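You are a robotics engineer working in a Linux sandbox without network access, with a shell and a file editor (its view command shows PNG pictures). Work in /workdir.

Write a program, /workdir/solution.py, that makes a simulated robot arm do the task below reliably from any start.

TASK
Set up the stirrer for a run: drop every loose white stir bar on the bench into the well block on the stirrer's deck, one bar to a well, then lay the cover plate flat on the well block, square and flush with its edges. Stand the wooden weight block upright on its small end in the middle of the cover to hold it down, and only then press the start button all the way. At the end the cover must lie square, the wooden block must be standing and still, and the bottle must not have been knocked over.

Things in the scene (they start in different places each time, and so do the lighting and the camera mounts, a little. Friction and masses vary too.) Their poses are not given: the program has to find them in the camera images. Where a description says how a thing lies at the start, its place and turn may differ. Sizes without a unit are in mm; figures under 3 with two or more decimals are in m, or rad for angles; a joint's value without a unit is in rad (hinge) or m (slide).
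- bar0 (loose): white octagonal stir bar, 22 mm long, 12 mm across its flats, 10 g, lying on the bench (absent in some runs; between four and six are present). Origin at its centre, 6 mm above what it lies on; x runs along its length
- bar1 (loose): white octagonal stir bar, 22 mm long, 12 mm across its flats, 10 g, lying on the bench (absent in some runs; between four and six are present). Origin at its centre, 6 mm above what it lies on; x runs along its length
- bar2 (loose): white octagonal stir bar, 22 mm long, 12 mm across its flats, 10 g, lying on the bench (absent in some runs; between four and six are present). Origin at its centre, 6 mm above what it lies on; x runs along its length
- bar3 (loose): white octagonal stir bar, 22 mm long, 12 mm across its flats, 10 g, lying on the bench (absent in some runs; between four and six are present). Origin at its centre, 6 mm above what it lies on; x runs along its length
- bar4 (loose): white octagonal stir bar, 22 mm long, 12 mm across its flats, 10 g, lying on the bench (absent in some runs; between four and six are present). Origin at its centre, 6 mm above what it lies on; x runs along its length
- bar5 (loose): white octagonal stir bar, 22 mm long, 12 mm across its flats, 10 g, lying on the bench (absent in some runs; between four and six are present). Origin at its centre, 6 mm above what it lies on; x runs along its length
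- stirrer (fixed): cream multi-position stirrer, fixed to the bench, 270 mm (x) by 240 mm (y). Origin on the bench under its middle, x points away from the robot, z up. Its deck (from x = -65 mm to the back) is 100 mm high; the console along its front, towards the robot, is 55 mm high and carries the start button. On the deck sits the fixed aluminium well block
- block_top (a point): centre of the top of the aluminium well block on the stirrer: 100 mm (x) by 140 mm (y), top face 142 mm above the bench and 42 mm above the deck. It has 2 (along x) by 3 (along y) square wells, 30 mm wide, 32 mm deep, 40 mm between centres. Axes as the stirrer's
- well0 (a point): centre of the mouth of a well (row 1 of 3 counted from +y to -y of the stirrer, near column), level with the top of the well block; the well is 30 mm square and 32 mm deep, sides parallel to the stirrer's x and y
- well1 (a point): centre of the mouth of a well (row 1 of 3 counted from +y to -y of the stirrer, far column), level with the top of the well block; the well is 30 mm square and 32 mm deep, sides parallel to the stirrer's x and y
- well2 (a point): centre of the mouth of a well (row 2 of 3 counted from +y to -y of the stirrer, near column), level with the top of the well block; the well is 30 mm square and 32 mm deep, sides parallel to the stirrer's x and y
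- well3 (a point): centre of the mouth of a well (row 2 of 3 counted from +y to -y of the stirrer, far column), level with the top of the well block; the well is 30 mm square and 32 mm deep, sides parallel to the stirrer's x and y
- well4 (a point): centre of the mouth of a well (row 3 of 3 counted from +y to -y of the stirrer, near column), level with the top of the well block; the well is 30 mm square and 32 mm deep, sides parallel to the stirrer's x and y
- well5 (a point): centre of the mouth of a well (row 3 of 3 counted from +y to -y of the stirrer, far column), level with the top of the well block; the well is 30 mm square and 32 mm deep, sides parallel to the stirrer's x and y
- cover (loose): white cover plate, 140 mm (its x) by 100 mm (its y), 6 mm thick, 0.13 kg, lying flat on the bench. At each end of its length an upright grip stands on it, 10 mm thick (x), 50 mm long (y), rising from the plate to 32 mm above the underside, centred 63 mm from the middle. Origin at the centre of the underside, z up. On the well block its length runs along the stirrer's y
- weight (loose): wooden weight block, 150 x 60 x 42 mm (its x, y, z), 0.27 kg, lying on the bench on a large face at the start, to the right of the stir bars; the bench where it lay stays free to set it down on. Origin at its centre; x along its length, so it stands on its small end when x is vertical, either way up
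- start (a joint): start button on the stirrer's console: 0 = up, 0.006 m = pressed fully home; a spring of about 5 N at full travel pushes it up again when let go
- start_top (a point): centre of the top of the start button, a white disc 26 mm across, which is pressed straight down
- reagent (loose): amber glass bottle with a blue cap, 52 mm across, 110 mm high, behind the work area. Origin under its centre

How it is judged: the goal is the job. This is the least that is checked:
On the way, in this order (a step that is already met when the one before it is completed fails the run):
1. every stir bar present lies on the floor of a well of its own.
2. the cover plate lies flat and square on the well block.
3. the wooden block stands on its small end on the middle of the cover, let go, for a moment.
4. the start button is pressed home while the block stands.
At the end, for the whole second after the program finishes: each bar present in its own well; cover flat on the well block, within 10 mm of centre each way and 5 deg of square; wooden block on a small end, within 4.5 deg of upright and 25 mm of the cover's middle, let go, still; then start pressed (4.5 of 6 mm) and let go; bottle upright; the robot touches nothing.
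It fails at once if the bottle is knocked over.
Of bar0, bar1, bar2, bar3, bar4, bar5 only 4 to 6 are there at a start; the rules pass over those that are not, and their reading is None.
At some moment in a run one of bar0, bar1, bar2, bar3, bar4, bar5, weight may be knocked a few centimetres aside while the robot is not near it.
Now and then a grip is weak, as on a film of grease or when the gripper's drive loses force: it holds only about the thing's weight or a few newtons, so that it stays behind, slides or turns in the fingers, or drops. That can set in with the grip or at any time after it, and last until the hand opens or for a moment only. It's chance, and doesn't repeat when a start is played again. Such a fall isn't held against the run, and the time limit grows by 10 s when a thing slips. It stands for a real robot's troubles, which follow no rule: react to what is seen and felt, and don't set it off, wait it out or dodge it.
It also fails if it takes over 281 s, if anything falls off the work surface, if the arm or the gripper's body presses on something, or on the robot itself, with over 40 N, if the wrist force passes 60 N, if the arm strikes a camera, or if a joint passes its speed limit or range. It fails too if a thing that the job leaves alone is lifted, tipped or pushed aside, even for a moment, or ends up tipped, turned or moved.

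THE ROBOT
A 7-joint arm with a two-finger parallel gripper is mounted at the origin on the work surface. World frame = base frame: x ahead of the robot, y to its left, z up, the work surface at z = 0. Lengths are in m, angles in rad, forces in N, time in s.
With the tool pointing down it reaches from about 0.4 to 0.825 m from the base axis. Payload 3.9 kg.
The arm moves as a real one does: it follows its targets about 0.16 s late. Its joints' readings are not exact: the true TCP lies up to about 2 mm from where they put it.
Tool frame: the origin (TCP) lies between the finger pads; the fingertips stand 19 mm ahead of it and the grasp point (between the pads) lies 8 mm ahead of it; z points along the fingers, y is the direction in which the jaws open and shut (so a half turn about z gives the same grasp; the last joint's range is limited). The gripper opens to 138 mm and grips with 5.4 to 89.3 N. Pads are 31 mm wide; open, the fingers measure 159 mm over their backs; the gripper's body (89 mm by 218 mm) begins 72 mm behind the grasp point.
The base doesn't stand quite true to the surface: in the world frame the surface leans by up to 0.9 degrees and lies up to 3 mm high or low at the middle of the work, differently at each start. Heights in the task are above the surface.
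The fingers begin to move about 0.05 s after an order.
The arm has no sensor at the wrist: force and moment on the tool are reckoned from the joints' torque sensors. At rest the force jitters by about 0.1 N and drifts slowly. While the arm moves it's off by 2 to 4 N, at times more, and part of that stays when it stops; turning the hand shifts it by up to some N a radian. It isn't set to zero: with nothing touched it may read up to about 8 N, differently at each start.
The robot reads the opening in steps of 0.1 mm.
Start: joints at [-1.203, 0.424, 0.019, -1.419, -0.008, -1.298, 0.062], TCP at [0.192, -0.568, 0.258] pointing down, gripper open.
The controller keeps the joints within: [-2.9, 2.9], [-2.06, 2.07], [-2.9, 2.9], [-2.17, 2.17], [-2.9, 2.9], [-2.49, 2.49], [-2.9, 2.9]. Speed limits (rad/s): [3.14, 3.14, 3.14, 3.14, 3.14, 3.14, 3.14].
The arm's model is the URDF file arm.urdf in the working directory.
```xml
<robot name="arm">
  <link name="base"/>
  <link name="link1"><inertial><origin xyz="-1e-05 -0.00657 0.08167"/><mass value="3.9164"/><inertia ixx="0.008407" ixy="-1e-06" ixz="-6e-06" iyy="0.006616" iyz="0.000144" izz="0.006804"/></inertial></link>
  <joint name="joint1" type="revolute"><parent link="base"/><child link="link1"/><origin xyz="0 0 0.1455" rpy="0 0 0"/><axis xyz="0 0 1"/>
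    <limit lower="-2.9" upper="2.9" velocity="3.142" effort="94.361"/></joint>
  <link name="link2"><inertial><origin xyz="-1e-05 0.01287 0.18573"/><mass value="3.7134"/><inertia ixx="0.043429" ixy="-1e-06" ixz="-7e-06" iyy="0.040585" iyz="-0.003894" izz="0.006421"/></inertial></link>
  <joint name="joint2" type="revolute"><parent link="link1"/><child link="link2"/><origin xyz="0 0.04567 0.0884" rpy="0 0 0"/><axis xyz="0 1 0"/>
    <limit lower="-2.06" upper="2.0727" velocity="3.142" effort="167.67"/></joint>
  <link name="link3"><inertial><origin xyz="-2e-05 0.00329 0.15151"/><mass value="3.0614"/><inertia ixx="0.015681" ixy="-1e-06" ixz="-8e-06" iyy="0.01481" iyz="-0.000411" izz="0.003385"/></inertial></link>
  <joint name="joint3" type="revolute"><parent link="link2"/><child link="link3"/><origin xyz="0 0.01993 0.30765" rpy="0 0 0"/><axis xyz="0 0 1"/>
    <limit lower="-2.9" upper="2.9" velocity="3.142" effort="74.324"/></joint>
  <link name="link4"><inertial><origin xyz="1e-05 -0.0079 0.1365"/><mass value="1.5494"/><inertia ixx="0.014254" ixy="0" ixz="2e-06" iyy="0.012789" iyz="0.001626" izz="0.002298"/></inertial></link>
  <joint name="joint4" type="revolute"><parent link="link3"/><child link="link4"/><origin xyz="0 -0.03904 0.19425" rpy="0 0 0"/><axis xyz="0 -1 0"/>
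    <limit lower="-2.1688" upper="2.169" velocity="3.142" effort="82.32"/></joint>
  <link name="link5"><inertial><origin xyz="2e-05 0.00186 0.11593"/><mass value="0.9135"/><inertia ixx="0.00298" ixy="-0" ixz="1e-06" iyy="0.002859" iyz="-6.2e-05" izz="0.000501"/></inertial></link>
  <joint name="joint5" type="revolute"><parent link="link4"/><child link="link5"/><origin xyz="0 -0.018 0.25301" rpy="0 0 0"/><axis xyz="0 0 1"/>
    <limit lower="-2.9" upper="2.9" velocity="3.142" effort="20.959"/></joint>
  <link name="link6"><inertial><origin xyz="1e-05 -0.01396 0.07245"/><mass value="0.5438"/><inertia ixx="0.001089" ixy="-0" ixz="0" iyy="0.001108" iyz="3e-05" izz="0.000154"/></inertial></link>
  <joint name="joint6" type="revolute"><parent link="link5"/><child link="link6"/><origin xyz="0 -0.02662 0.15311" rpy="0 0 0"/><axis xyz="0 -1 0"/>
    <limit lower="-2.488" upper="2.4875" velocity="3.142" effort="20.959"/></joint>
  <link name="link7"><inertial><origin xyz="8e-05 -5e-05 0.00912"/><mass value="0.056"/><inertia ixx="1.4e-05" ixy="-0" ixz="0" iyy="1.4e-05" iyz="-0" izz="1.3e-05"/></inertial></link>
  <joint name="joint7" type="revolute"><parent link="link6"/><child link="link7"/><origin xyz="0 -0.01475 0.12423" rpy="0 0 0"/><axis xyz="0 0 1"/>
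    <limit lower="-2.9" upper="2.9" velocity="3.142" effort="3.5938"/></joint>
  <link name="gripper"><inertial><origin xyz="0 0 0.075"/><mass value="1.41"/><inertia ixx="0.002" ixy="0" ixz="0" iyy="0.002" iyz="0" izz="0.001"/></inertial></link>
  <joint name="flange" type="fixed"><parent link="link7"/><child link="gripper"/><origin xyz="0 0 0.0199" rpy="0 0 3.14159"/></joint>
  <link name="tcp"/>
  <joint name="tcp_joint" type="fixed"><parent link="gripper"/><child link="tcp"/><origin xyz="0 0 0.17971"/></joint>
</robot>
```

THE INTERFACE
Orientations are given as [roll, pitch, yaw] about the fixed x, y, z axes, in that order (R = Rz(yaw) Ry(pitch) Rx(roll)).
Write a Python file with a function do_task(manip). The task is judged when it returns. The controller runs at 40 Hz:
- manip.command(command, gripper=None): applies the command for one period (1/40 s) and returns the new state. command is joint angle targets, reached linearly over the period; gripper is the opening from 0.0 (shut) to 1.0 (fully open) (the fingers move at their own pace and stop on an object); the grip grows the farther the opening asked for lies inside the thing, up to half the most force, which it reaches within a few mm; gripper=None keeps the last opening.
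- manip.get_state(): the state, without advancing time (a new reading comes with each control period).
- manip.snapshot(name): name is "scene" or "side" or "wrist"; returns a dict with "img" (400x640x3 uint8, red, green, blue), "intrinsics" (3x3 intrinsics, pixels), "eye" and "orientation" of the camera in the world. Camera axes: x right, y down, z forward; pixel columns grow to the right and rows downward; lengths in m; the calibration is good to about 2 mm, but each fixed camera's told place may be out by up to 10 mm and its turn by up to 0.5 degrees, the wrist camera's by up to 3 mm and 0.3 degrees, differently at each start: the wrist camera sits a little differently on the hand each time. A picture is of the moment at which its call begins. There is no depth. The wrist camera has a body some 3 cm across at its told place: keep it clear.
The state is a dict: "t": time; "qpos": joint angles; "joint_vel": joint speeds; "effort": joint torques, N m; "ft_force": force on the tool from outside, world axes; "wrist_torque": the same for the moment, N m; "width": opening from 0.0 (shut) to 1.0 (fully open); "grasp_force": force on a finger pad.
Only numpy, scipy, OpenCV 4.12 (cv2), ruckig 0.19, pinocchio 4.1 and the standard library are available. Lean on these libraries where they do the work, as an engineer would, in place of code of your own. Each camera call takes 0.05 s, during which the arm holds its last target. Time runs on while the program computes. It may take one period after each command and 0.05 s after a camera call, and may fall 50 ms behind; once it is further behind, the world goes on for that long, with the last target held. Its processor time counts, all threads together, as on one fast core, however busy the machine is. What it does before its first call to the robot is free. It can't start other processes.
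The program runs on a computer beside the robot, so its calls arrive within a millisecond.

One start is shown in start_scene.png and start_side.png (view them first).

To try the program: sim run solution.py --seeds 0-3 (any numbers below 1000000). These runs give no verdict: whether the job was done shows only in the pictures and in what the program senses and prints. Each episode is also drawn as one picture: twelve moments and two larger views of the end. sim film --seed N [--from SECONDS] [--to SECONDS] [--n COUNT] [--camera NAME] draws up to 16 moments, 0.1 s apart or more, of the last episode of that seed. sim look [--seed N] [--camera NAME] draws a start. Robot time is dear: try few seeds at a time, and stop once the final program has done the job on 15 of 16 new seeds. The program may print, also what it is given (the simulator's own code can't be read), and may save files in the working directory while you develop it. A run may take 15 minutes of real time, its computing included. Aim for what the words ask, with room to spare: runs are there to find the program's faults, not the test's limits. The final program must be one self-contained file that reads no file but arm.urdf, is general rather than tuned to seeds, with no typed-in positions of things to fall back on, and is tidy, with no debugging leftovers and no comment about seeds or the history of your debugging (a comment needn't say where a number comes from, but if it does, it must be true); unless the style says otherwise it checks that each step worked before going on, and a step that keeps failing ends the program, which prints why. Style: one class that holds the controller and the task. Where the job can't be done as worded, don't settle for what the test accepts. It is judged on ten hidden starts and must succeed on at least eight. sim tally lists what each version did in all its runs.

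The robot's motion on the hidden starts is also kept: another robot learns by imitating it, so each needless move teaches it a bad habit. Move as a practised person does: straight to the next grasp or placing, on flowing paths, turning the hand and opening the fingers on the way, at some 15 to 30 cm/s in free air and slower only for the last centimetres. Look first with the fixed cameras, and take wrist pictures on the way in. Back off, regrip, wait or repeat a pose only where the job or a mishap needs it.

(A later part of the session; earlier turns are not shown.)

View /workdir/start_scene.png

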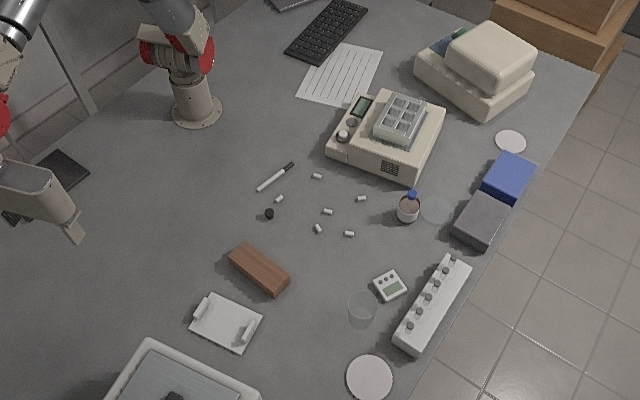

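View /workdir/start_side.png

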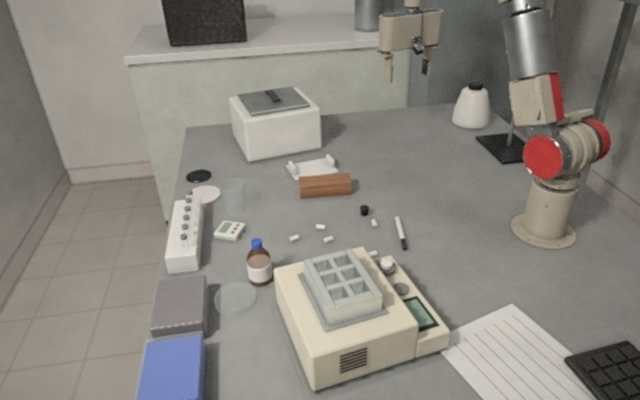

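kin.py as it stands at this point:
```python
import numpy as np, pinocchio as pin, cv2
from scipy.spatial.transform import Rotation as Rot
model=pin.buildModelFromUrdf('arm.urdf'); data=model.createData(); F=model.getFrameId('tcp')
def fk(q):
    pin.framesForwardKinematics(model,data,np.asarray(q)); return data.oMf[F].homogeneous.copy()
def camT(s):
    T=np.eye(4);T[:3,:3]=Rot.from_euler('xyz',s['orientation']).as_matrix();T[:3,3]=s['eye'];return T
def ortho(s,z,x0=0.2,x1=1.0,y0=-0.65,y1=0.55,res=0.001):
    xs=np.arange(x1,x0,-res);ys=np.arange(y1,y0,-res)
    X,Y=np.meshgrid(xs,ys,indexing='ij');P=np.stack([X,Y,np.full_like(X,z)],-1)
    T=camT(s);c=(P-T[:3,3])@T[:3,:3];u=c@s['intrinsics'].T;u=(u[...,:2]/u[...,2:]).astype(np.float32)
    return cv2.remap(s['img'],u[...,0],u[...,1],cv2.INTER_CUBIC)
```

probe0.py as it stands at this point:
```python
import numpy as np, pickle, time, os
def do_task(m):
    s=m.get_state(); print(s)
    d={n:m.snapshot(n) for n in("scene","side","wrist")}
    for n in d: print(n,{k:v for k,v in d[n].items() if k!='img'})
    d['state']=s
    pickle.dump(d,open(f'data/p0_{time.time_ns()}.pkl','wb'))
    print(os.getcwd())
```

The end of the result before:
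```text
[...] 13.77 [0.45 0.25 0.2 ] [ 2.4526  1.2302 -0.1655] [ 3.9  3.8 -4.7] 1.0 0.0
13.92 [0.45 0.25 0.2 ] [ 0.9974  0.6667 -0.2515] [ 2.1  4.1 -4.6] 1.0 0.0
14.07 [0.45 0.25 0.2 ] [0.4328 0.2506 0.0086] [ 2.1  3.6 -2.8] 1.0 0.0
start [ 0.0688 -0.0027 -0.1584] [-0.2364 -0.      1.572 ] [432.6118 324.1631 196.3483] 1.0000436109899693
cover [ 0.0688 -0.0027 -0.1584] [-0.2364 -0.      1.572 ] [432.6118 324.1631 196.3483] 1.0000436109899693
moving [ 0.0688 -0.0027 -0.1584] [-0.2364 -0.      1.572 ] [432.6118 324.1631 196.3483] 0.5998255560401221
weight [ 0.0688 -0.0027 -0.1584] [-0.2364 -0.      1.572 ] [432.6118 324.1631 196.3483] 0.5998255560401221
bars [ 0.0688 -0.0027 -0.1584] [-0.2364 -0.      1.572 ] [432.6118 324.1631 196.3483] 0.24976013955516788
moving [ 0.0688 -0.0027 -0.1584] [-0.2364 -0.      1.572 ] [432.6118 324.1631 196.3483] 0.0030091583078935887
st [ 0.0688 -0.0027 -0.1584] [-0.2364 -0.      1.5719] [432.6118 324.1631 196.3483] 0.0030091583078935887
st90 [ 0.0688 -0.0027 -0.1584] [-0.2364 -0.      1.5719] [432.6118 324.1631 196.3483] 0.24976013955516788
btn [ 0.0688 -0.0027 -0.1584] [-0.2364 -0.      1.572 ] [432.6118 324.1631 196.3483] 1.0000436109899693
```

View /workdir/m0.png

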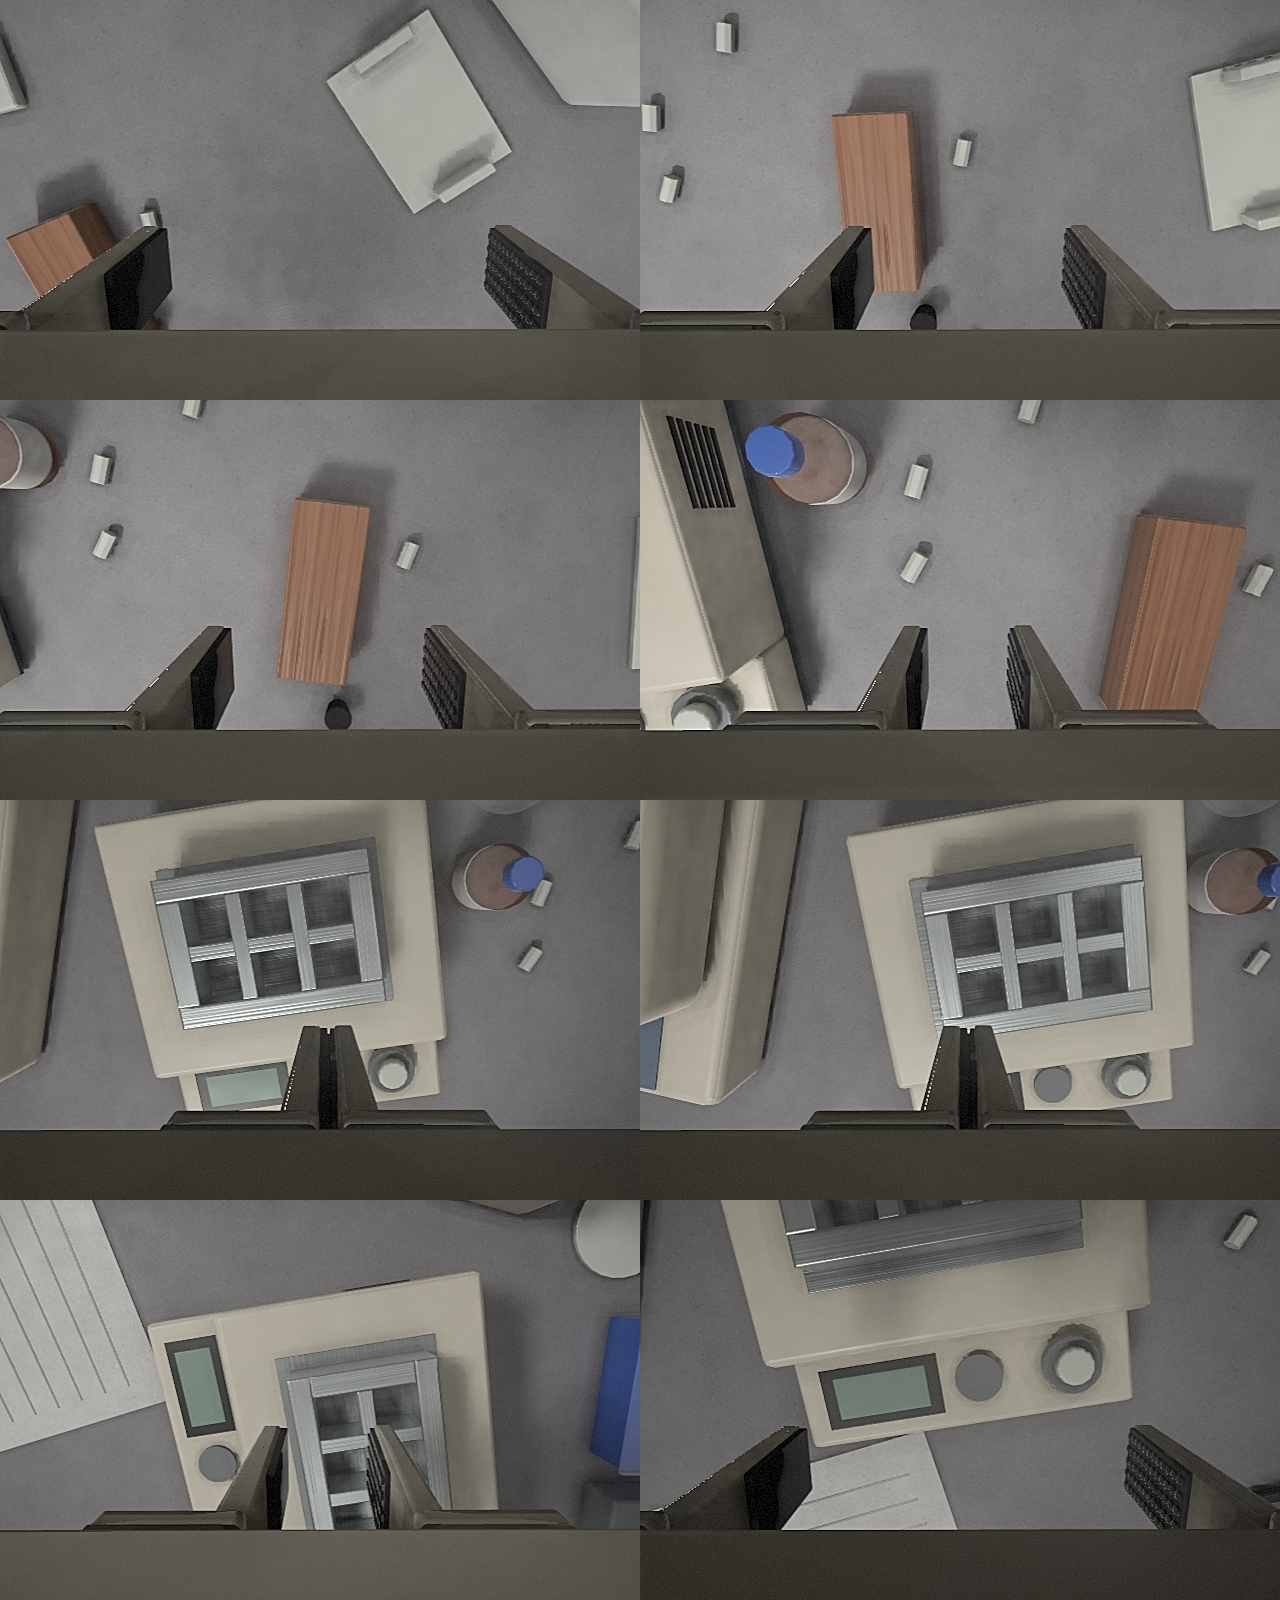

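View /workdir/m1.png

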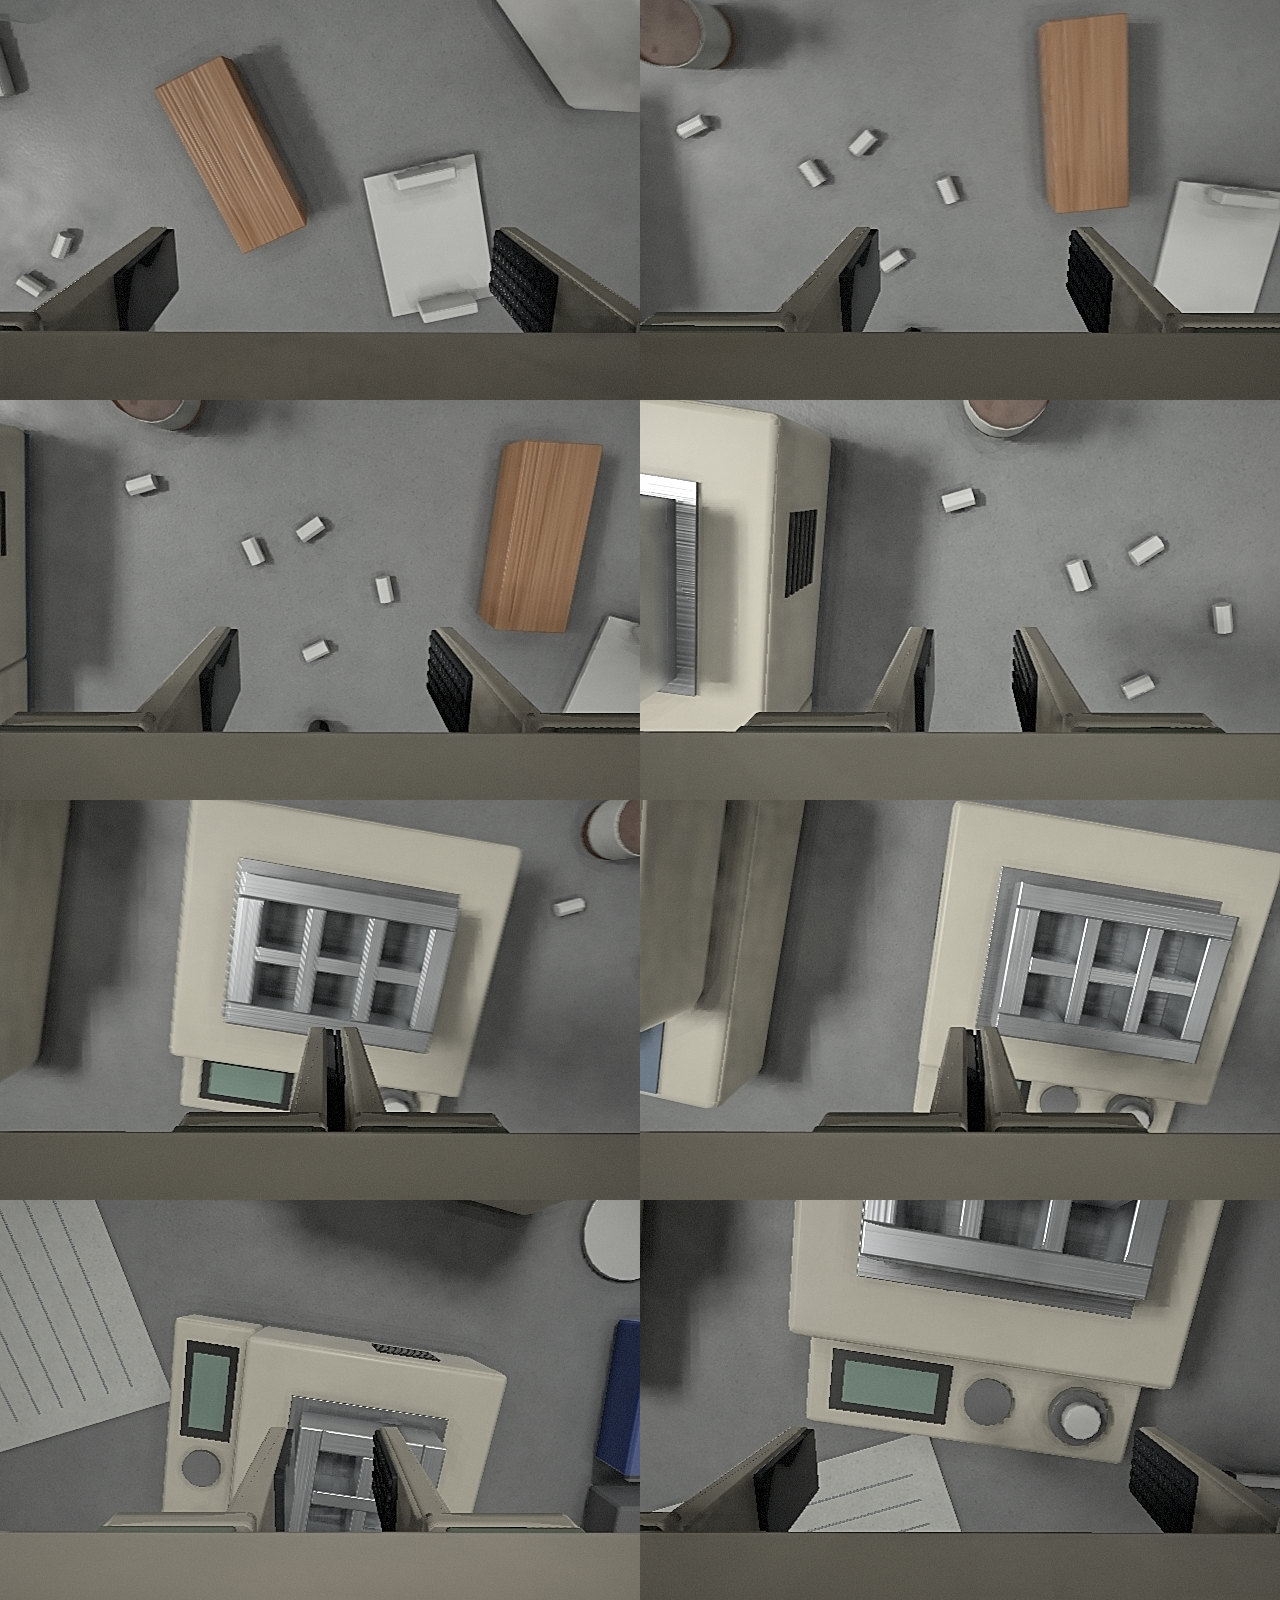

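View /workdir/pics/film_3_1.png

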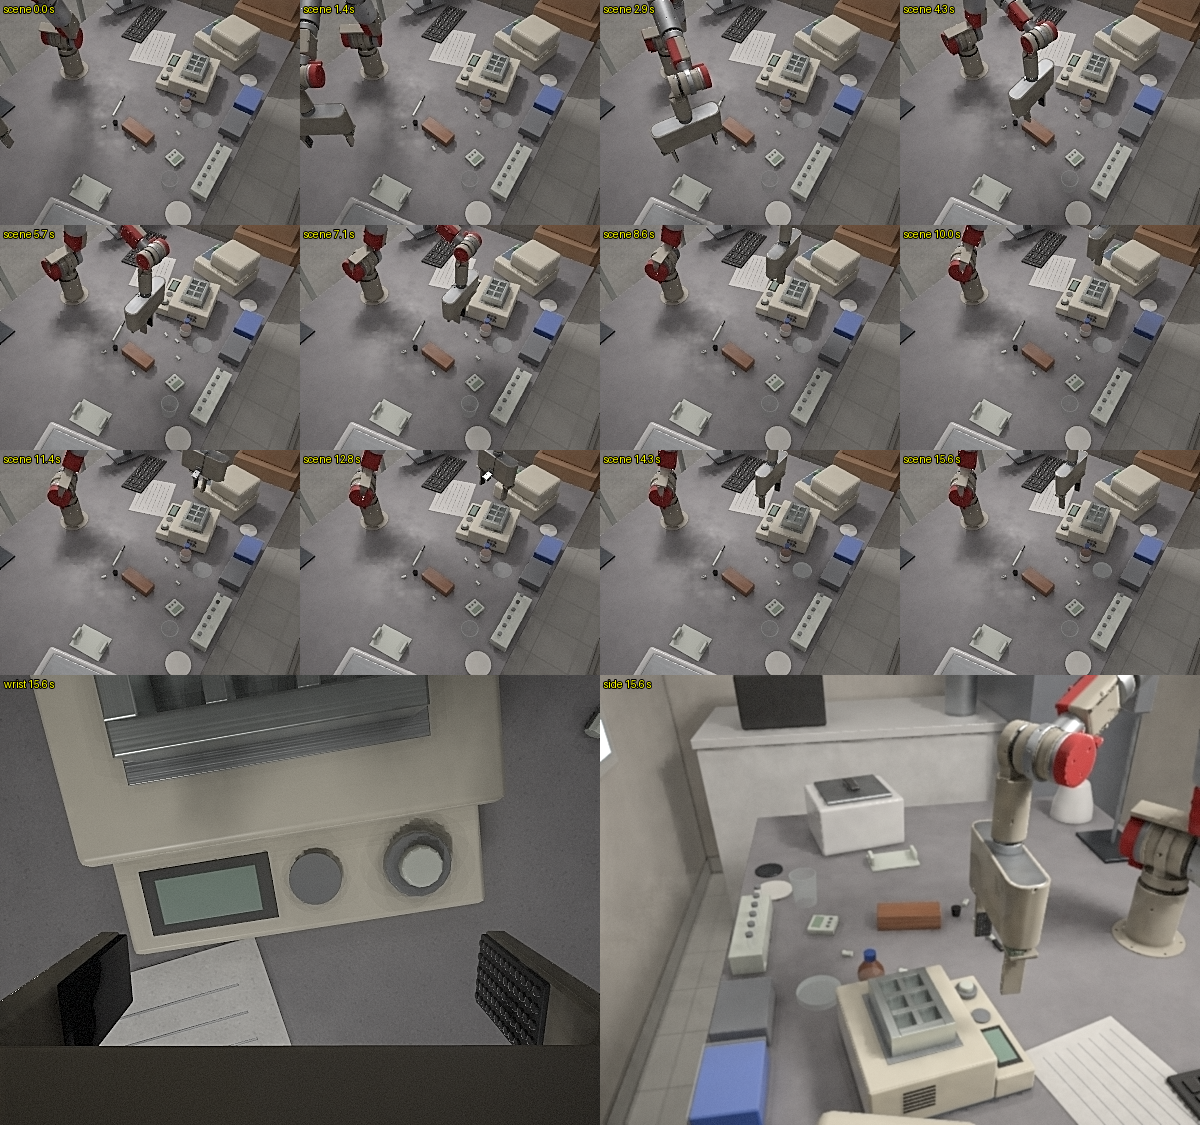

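```bash
cd /workdir; sed -i '/print/d' probe0.py; sed -i 's/s=m.get_state(); print(s)//' probe0.py; cat > probe0.py <<'E'
import pickle, time
def do_task(m):
    s=m.get_state()
    d={n:m.snapshot(n) for n in("scene","side","wrist")}
    d['state']=s
    f=f'data/s0_{time.time_ns()}.pkl';print(f)
    pickle.dump(d,open(f,'wb'))
E
sim run probe0.py --seeds 0-23 > s0.log; python - <<'E'
import re,os
t=open('/workdir/s0.log').read()
for s,f in re.findall(r'seed (\d+): ran.*?(data/s0_\d+.pkl)',t,re.S): os.rename(f,f'data/start_{int(s):03d}.pkl')
E
ls data; python -c "import matplotlib" ; cat > a2.py <<'E'
from kin import *
import pickle,glob
from scipy.optimize import least_squares
from scipy import signal
log,shots=pickle.load(open(sorted(glob.glob('data/p1*'))[1],'rb'))
t=np.array([s['t'] for x,q,s in log]);Q=np.array([q for x,q,s in log]);M=np.array([s['qpos'] for x,q,s in log])
tt=np.arange(t[0],t[-1],.025);idx=np.searchsorted(t,tt+1e-6)-1
im=np.full((1400,1500,3),255,np.uint8)
for j in range(7):
    u=Q[idx,j];v=np.gradient(u,.025)
    lag=np.interp(t-.16,tt,u);e=M[:,j]-lag
    best=min(np.arange(0,.3,.005),key=lambda L:np.std(M[:,j]-np.interp(t-L,tt,u)));print(j,best,np.std(M[:,j]-np.interp(t-best,tt,u)))
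    cv2.line(im,(0,100+200*j),(1500,100+200*j),(200,200,200))
    cv2.polylines(im,[np.c_[t*100,100+200*j-e*5000].astype(np.int32)],False,(0,0,255))
    cv2.polylines(im,[np.c_[tt*100,100+200*j-v*100].astype(np.int32)],False,(255,0,0))
cv2.imwrite('m.png',im)
w=[s for s in shots if s['name']=='wrist']
cv2.imwrite('m0.png',np.vstack([cv2.resize(np.clip(w[i]['img'][210:340,a:a+200,::-1]*1.7,0,255).astype(np.uint8),None,fx=5,fy=5,interpolation=cv2.INTER_CUBIC)[:450] for i,a in((0,60),(0,430),(4,230))]))
E
python a2.py
```

View /workdir/m.png

View /workdir/m0.png

```text
p0_1799218347407605956.pkl
p1_1799218527802869727.pkl
p1_1799218527976007395.pkl
start_000.pkl
start_001.pkl
start_002.pkl
start_003.pkl
start_004.pkl
start_005.pkl
start_006.pkl
start_007.pkl
start_008.pkl
start_009.pkl
start_010.pkl
start_011.pkl
start_012.pkl
start_013.pkl
start_014.pkl
start_015.pkl
start_016.pkl
start_017.pkl
start_018.pkl
start_019.pkl
start_020.pkl
start_021.pkl
start_022.pkl
start_023.pkl
0 0.145 0.003113173645366872
1 0.195 0.0036288964704905913
2 0.17500000000000002 0.002612140162363942
3 0.17 0.0043532076707944916
4 0.185 0.001648908949571503
5 0.155 0.003294584211064647
6 0.155 0.003933033096709817
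Traceback (most recent call last):
  File "<string>", line 1, in <module>
    import matplotlib
ModuleNotFoundError: No module named 'matplotlib'
```

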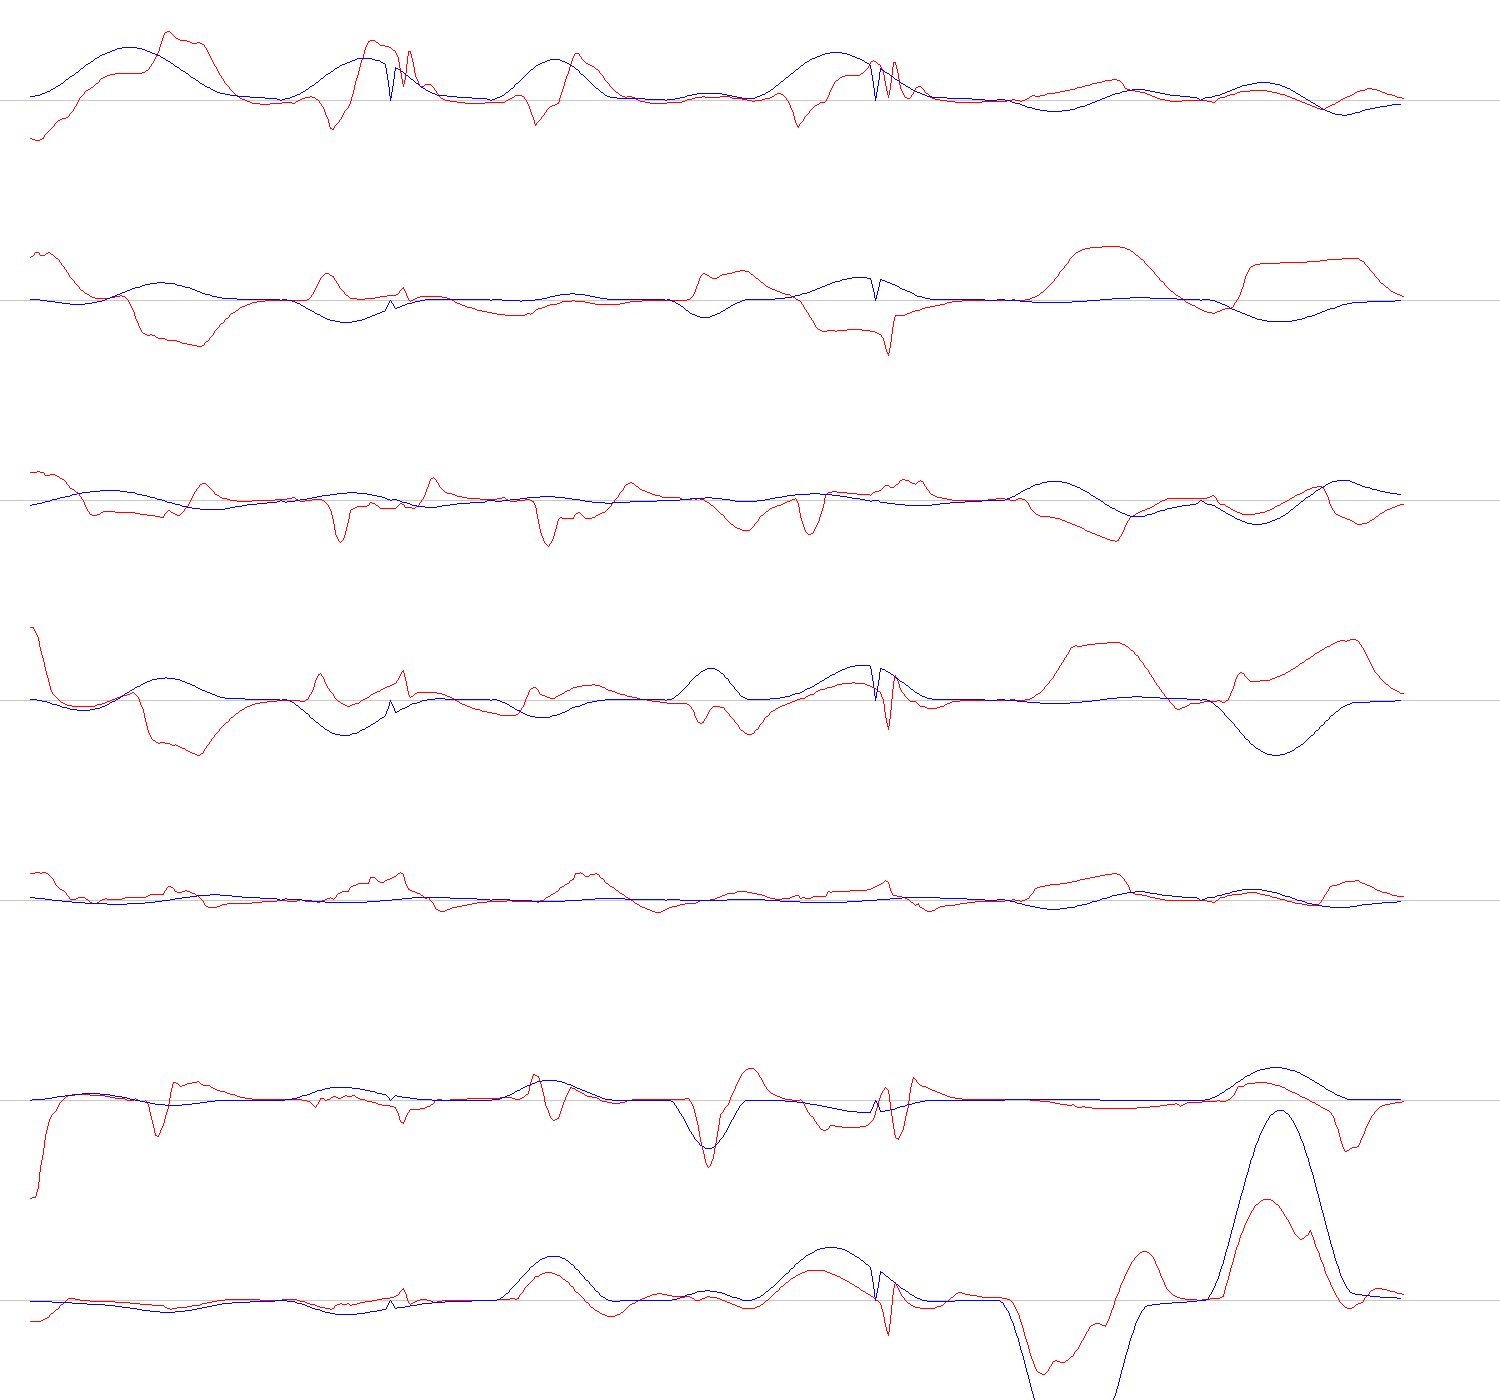

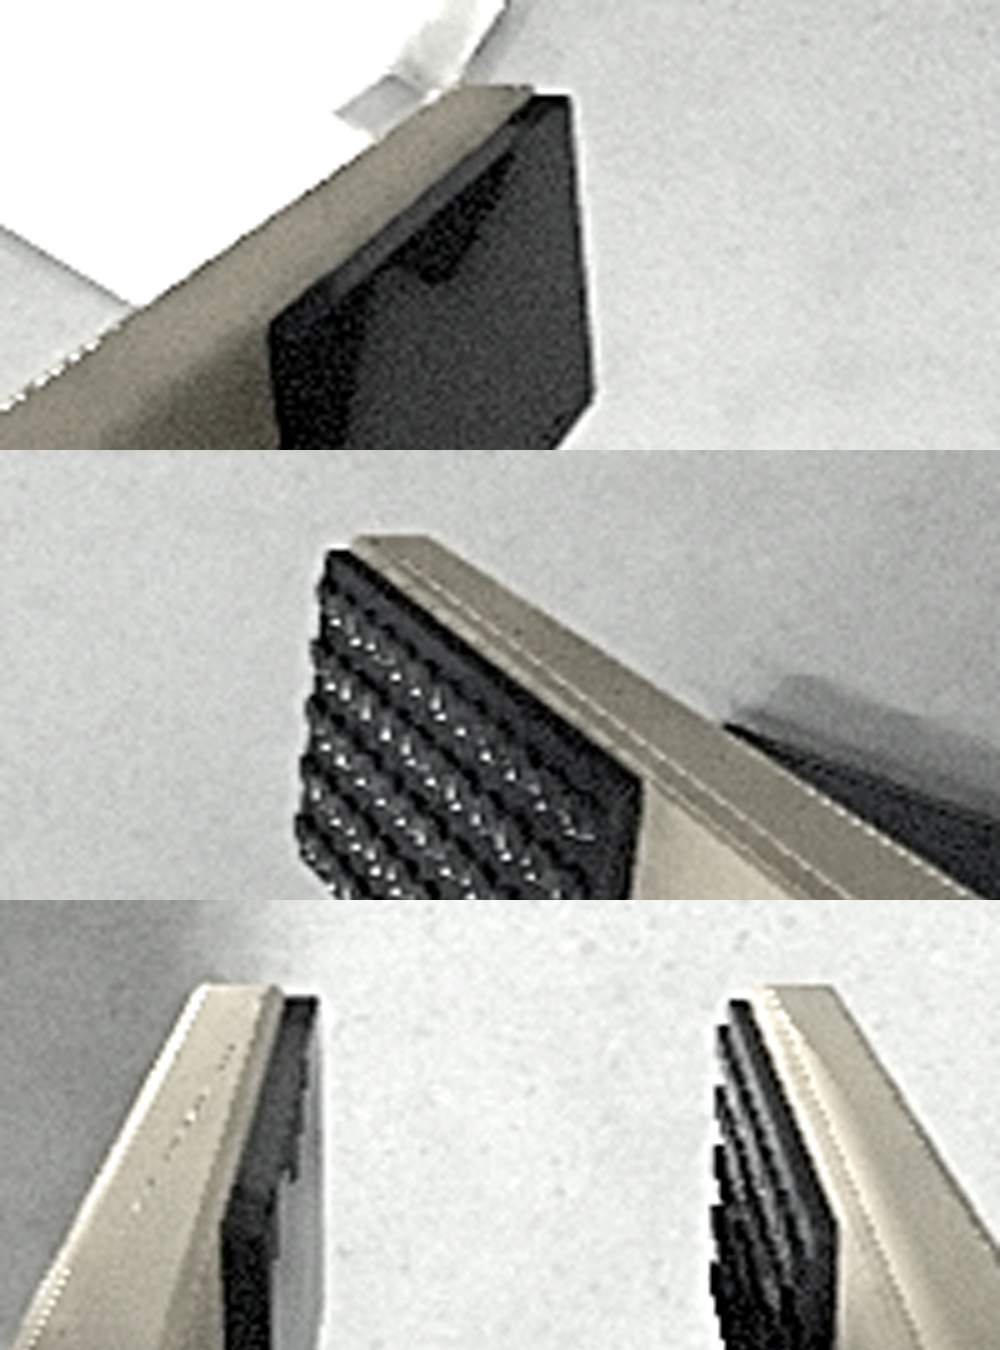

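```bash
cd /workdir; cat > a3.py <<'E'
from kin import *
import pickle,glob
ims=[]
for f in sorted(glob.glob('data/start*')):
    d=pickle.load(open(f,'rb'));im=np.ascontiguousarray(ortho(d['scene'],.006,.25,.9,-.62,.58,.002)[...,::-1]);cv2.putText(im,f[-7:-4],(500,315),0,.7,(0,255,255),2);ims.append(im)
for k in range(2):
  cv2.imwrite(f'm{k}.png',np.vstack([np.hstack(ims[12*k+i:12*k+i+3]) for i in range(0,12,3)]))
ims=[cv2.resize(pickle.load(open(f,'rb'))['wrist']['img'][...,::-1],None,fx=.5,fy=.5) for f in sorted(glob.glob('data/start*'))]
cv2.imwrite(f'm.png',np.vstack([np.hstack(ims[i:i+4]) for i in range(0,24,4)]))
E
python a3.py
```

View /workdir/m0.png

View /workdir/m1.png

View /workdir/m.png

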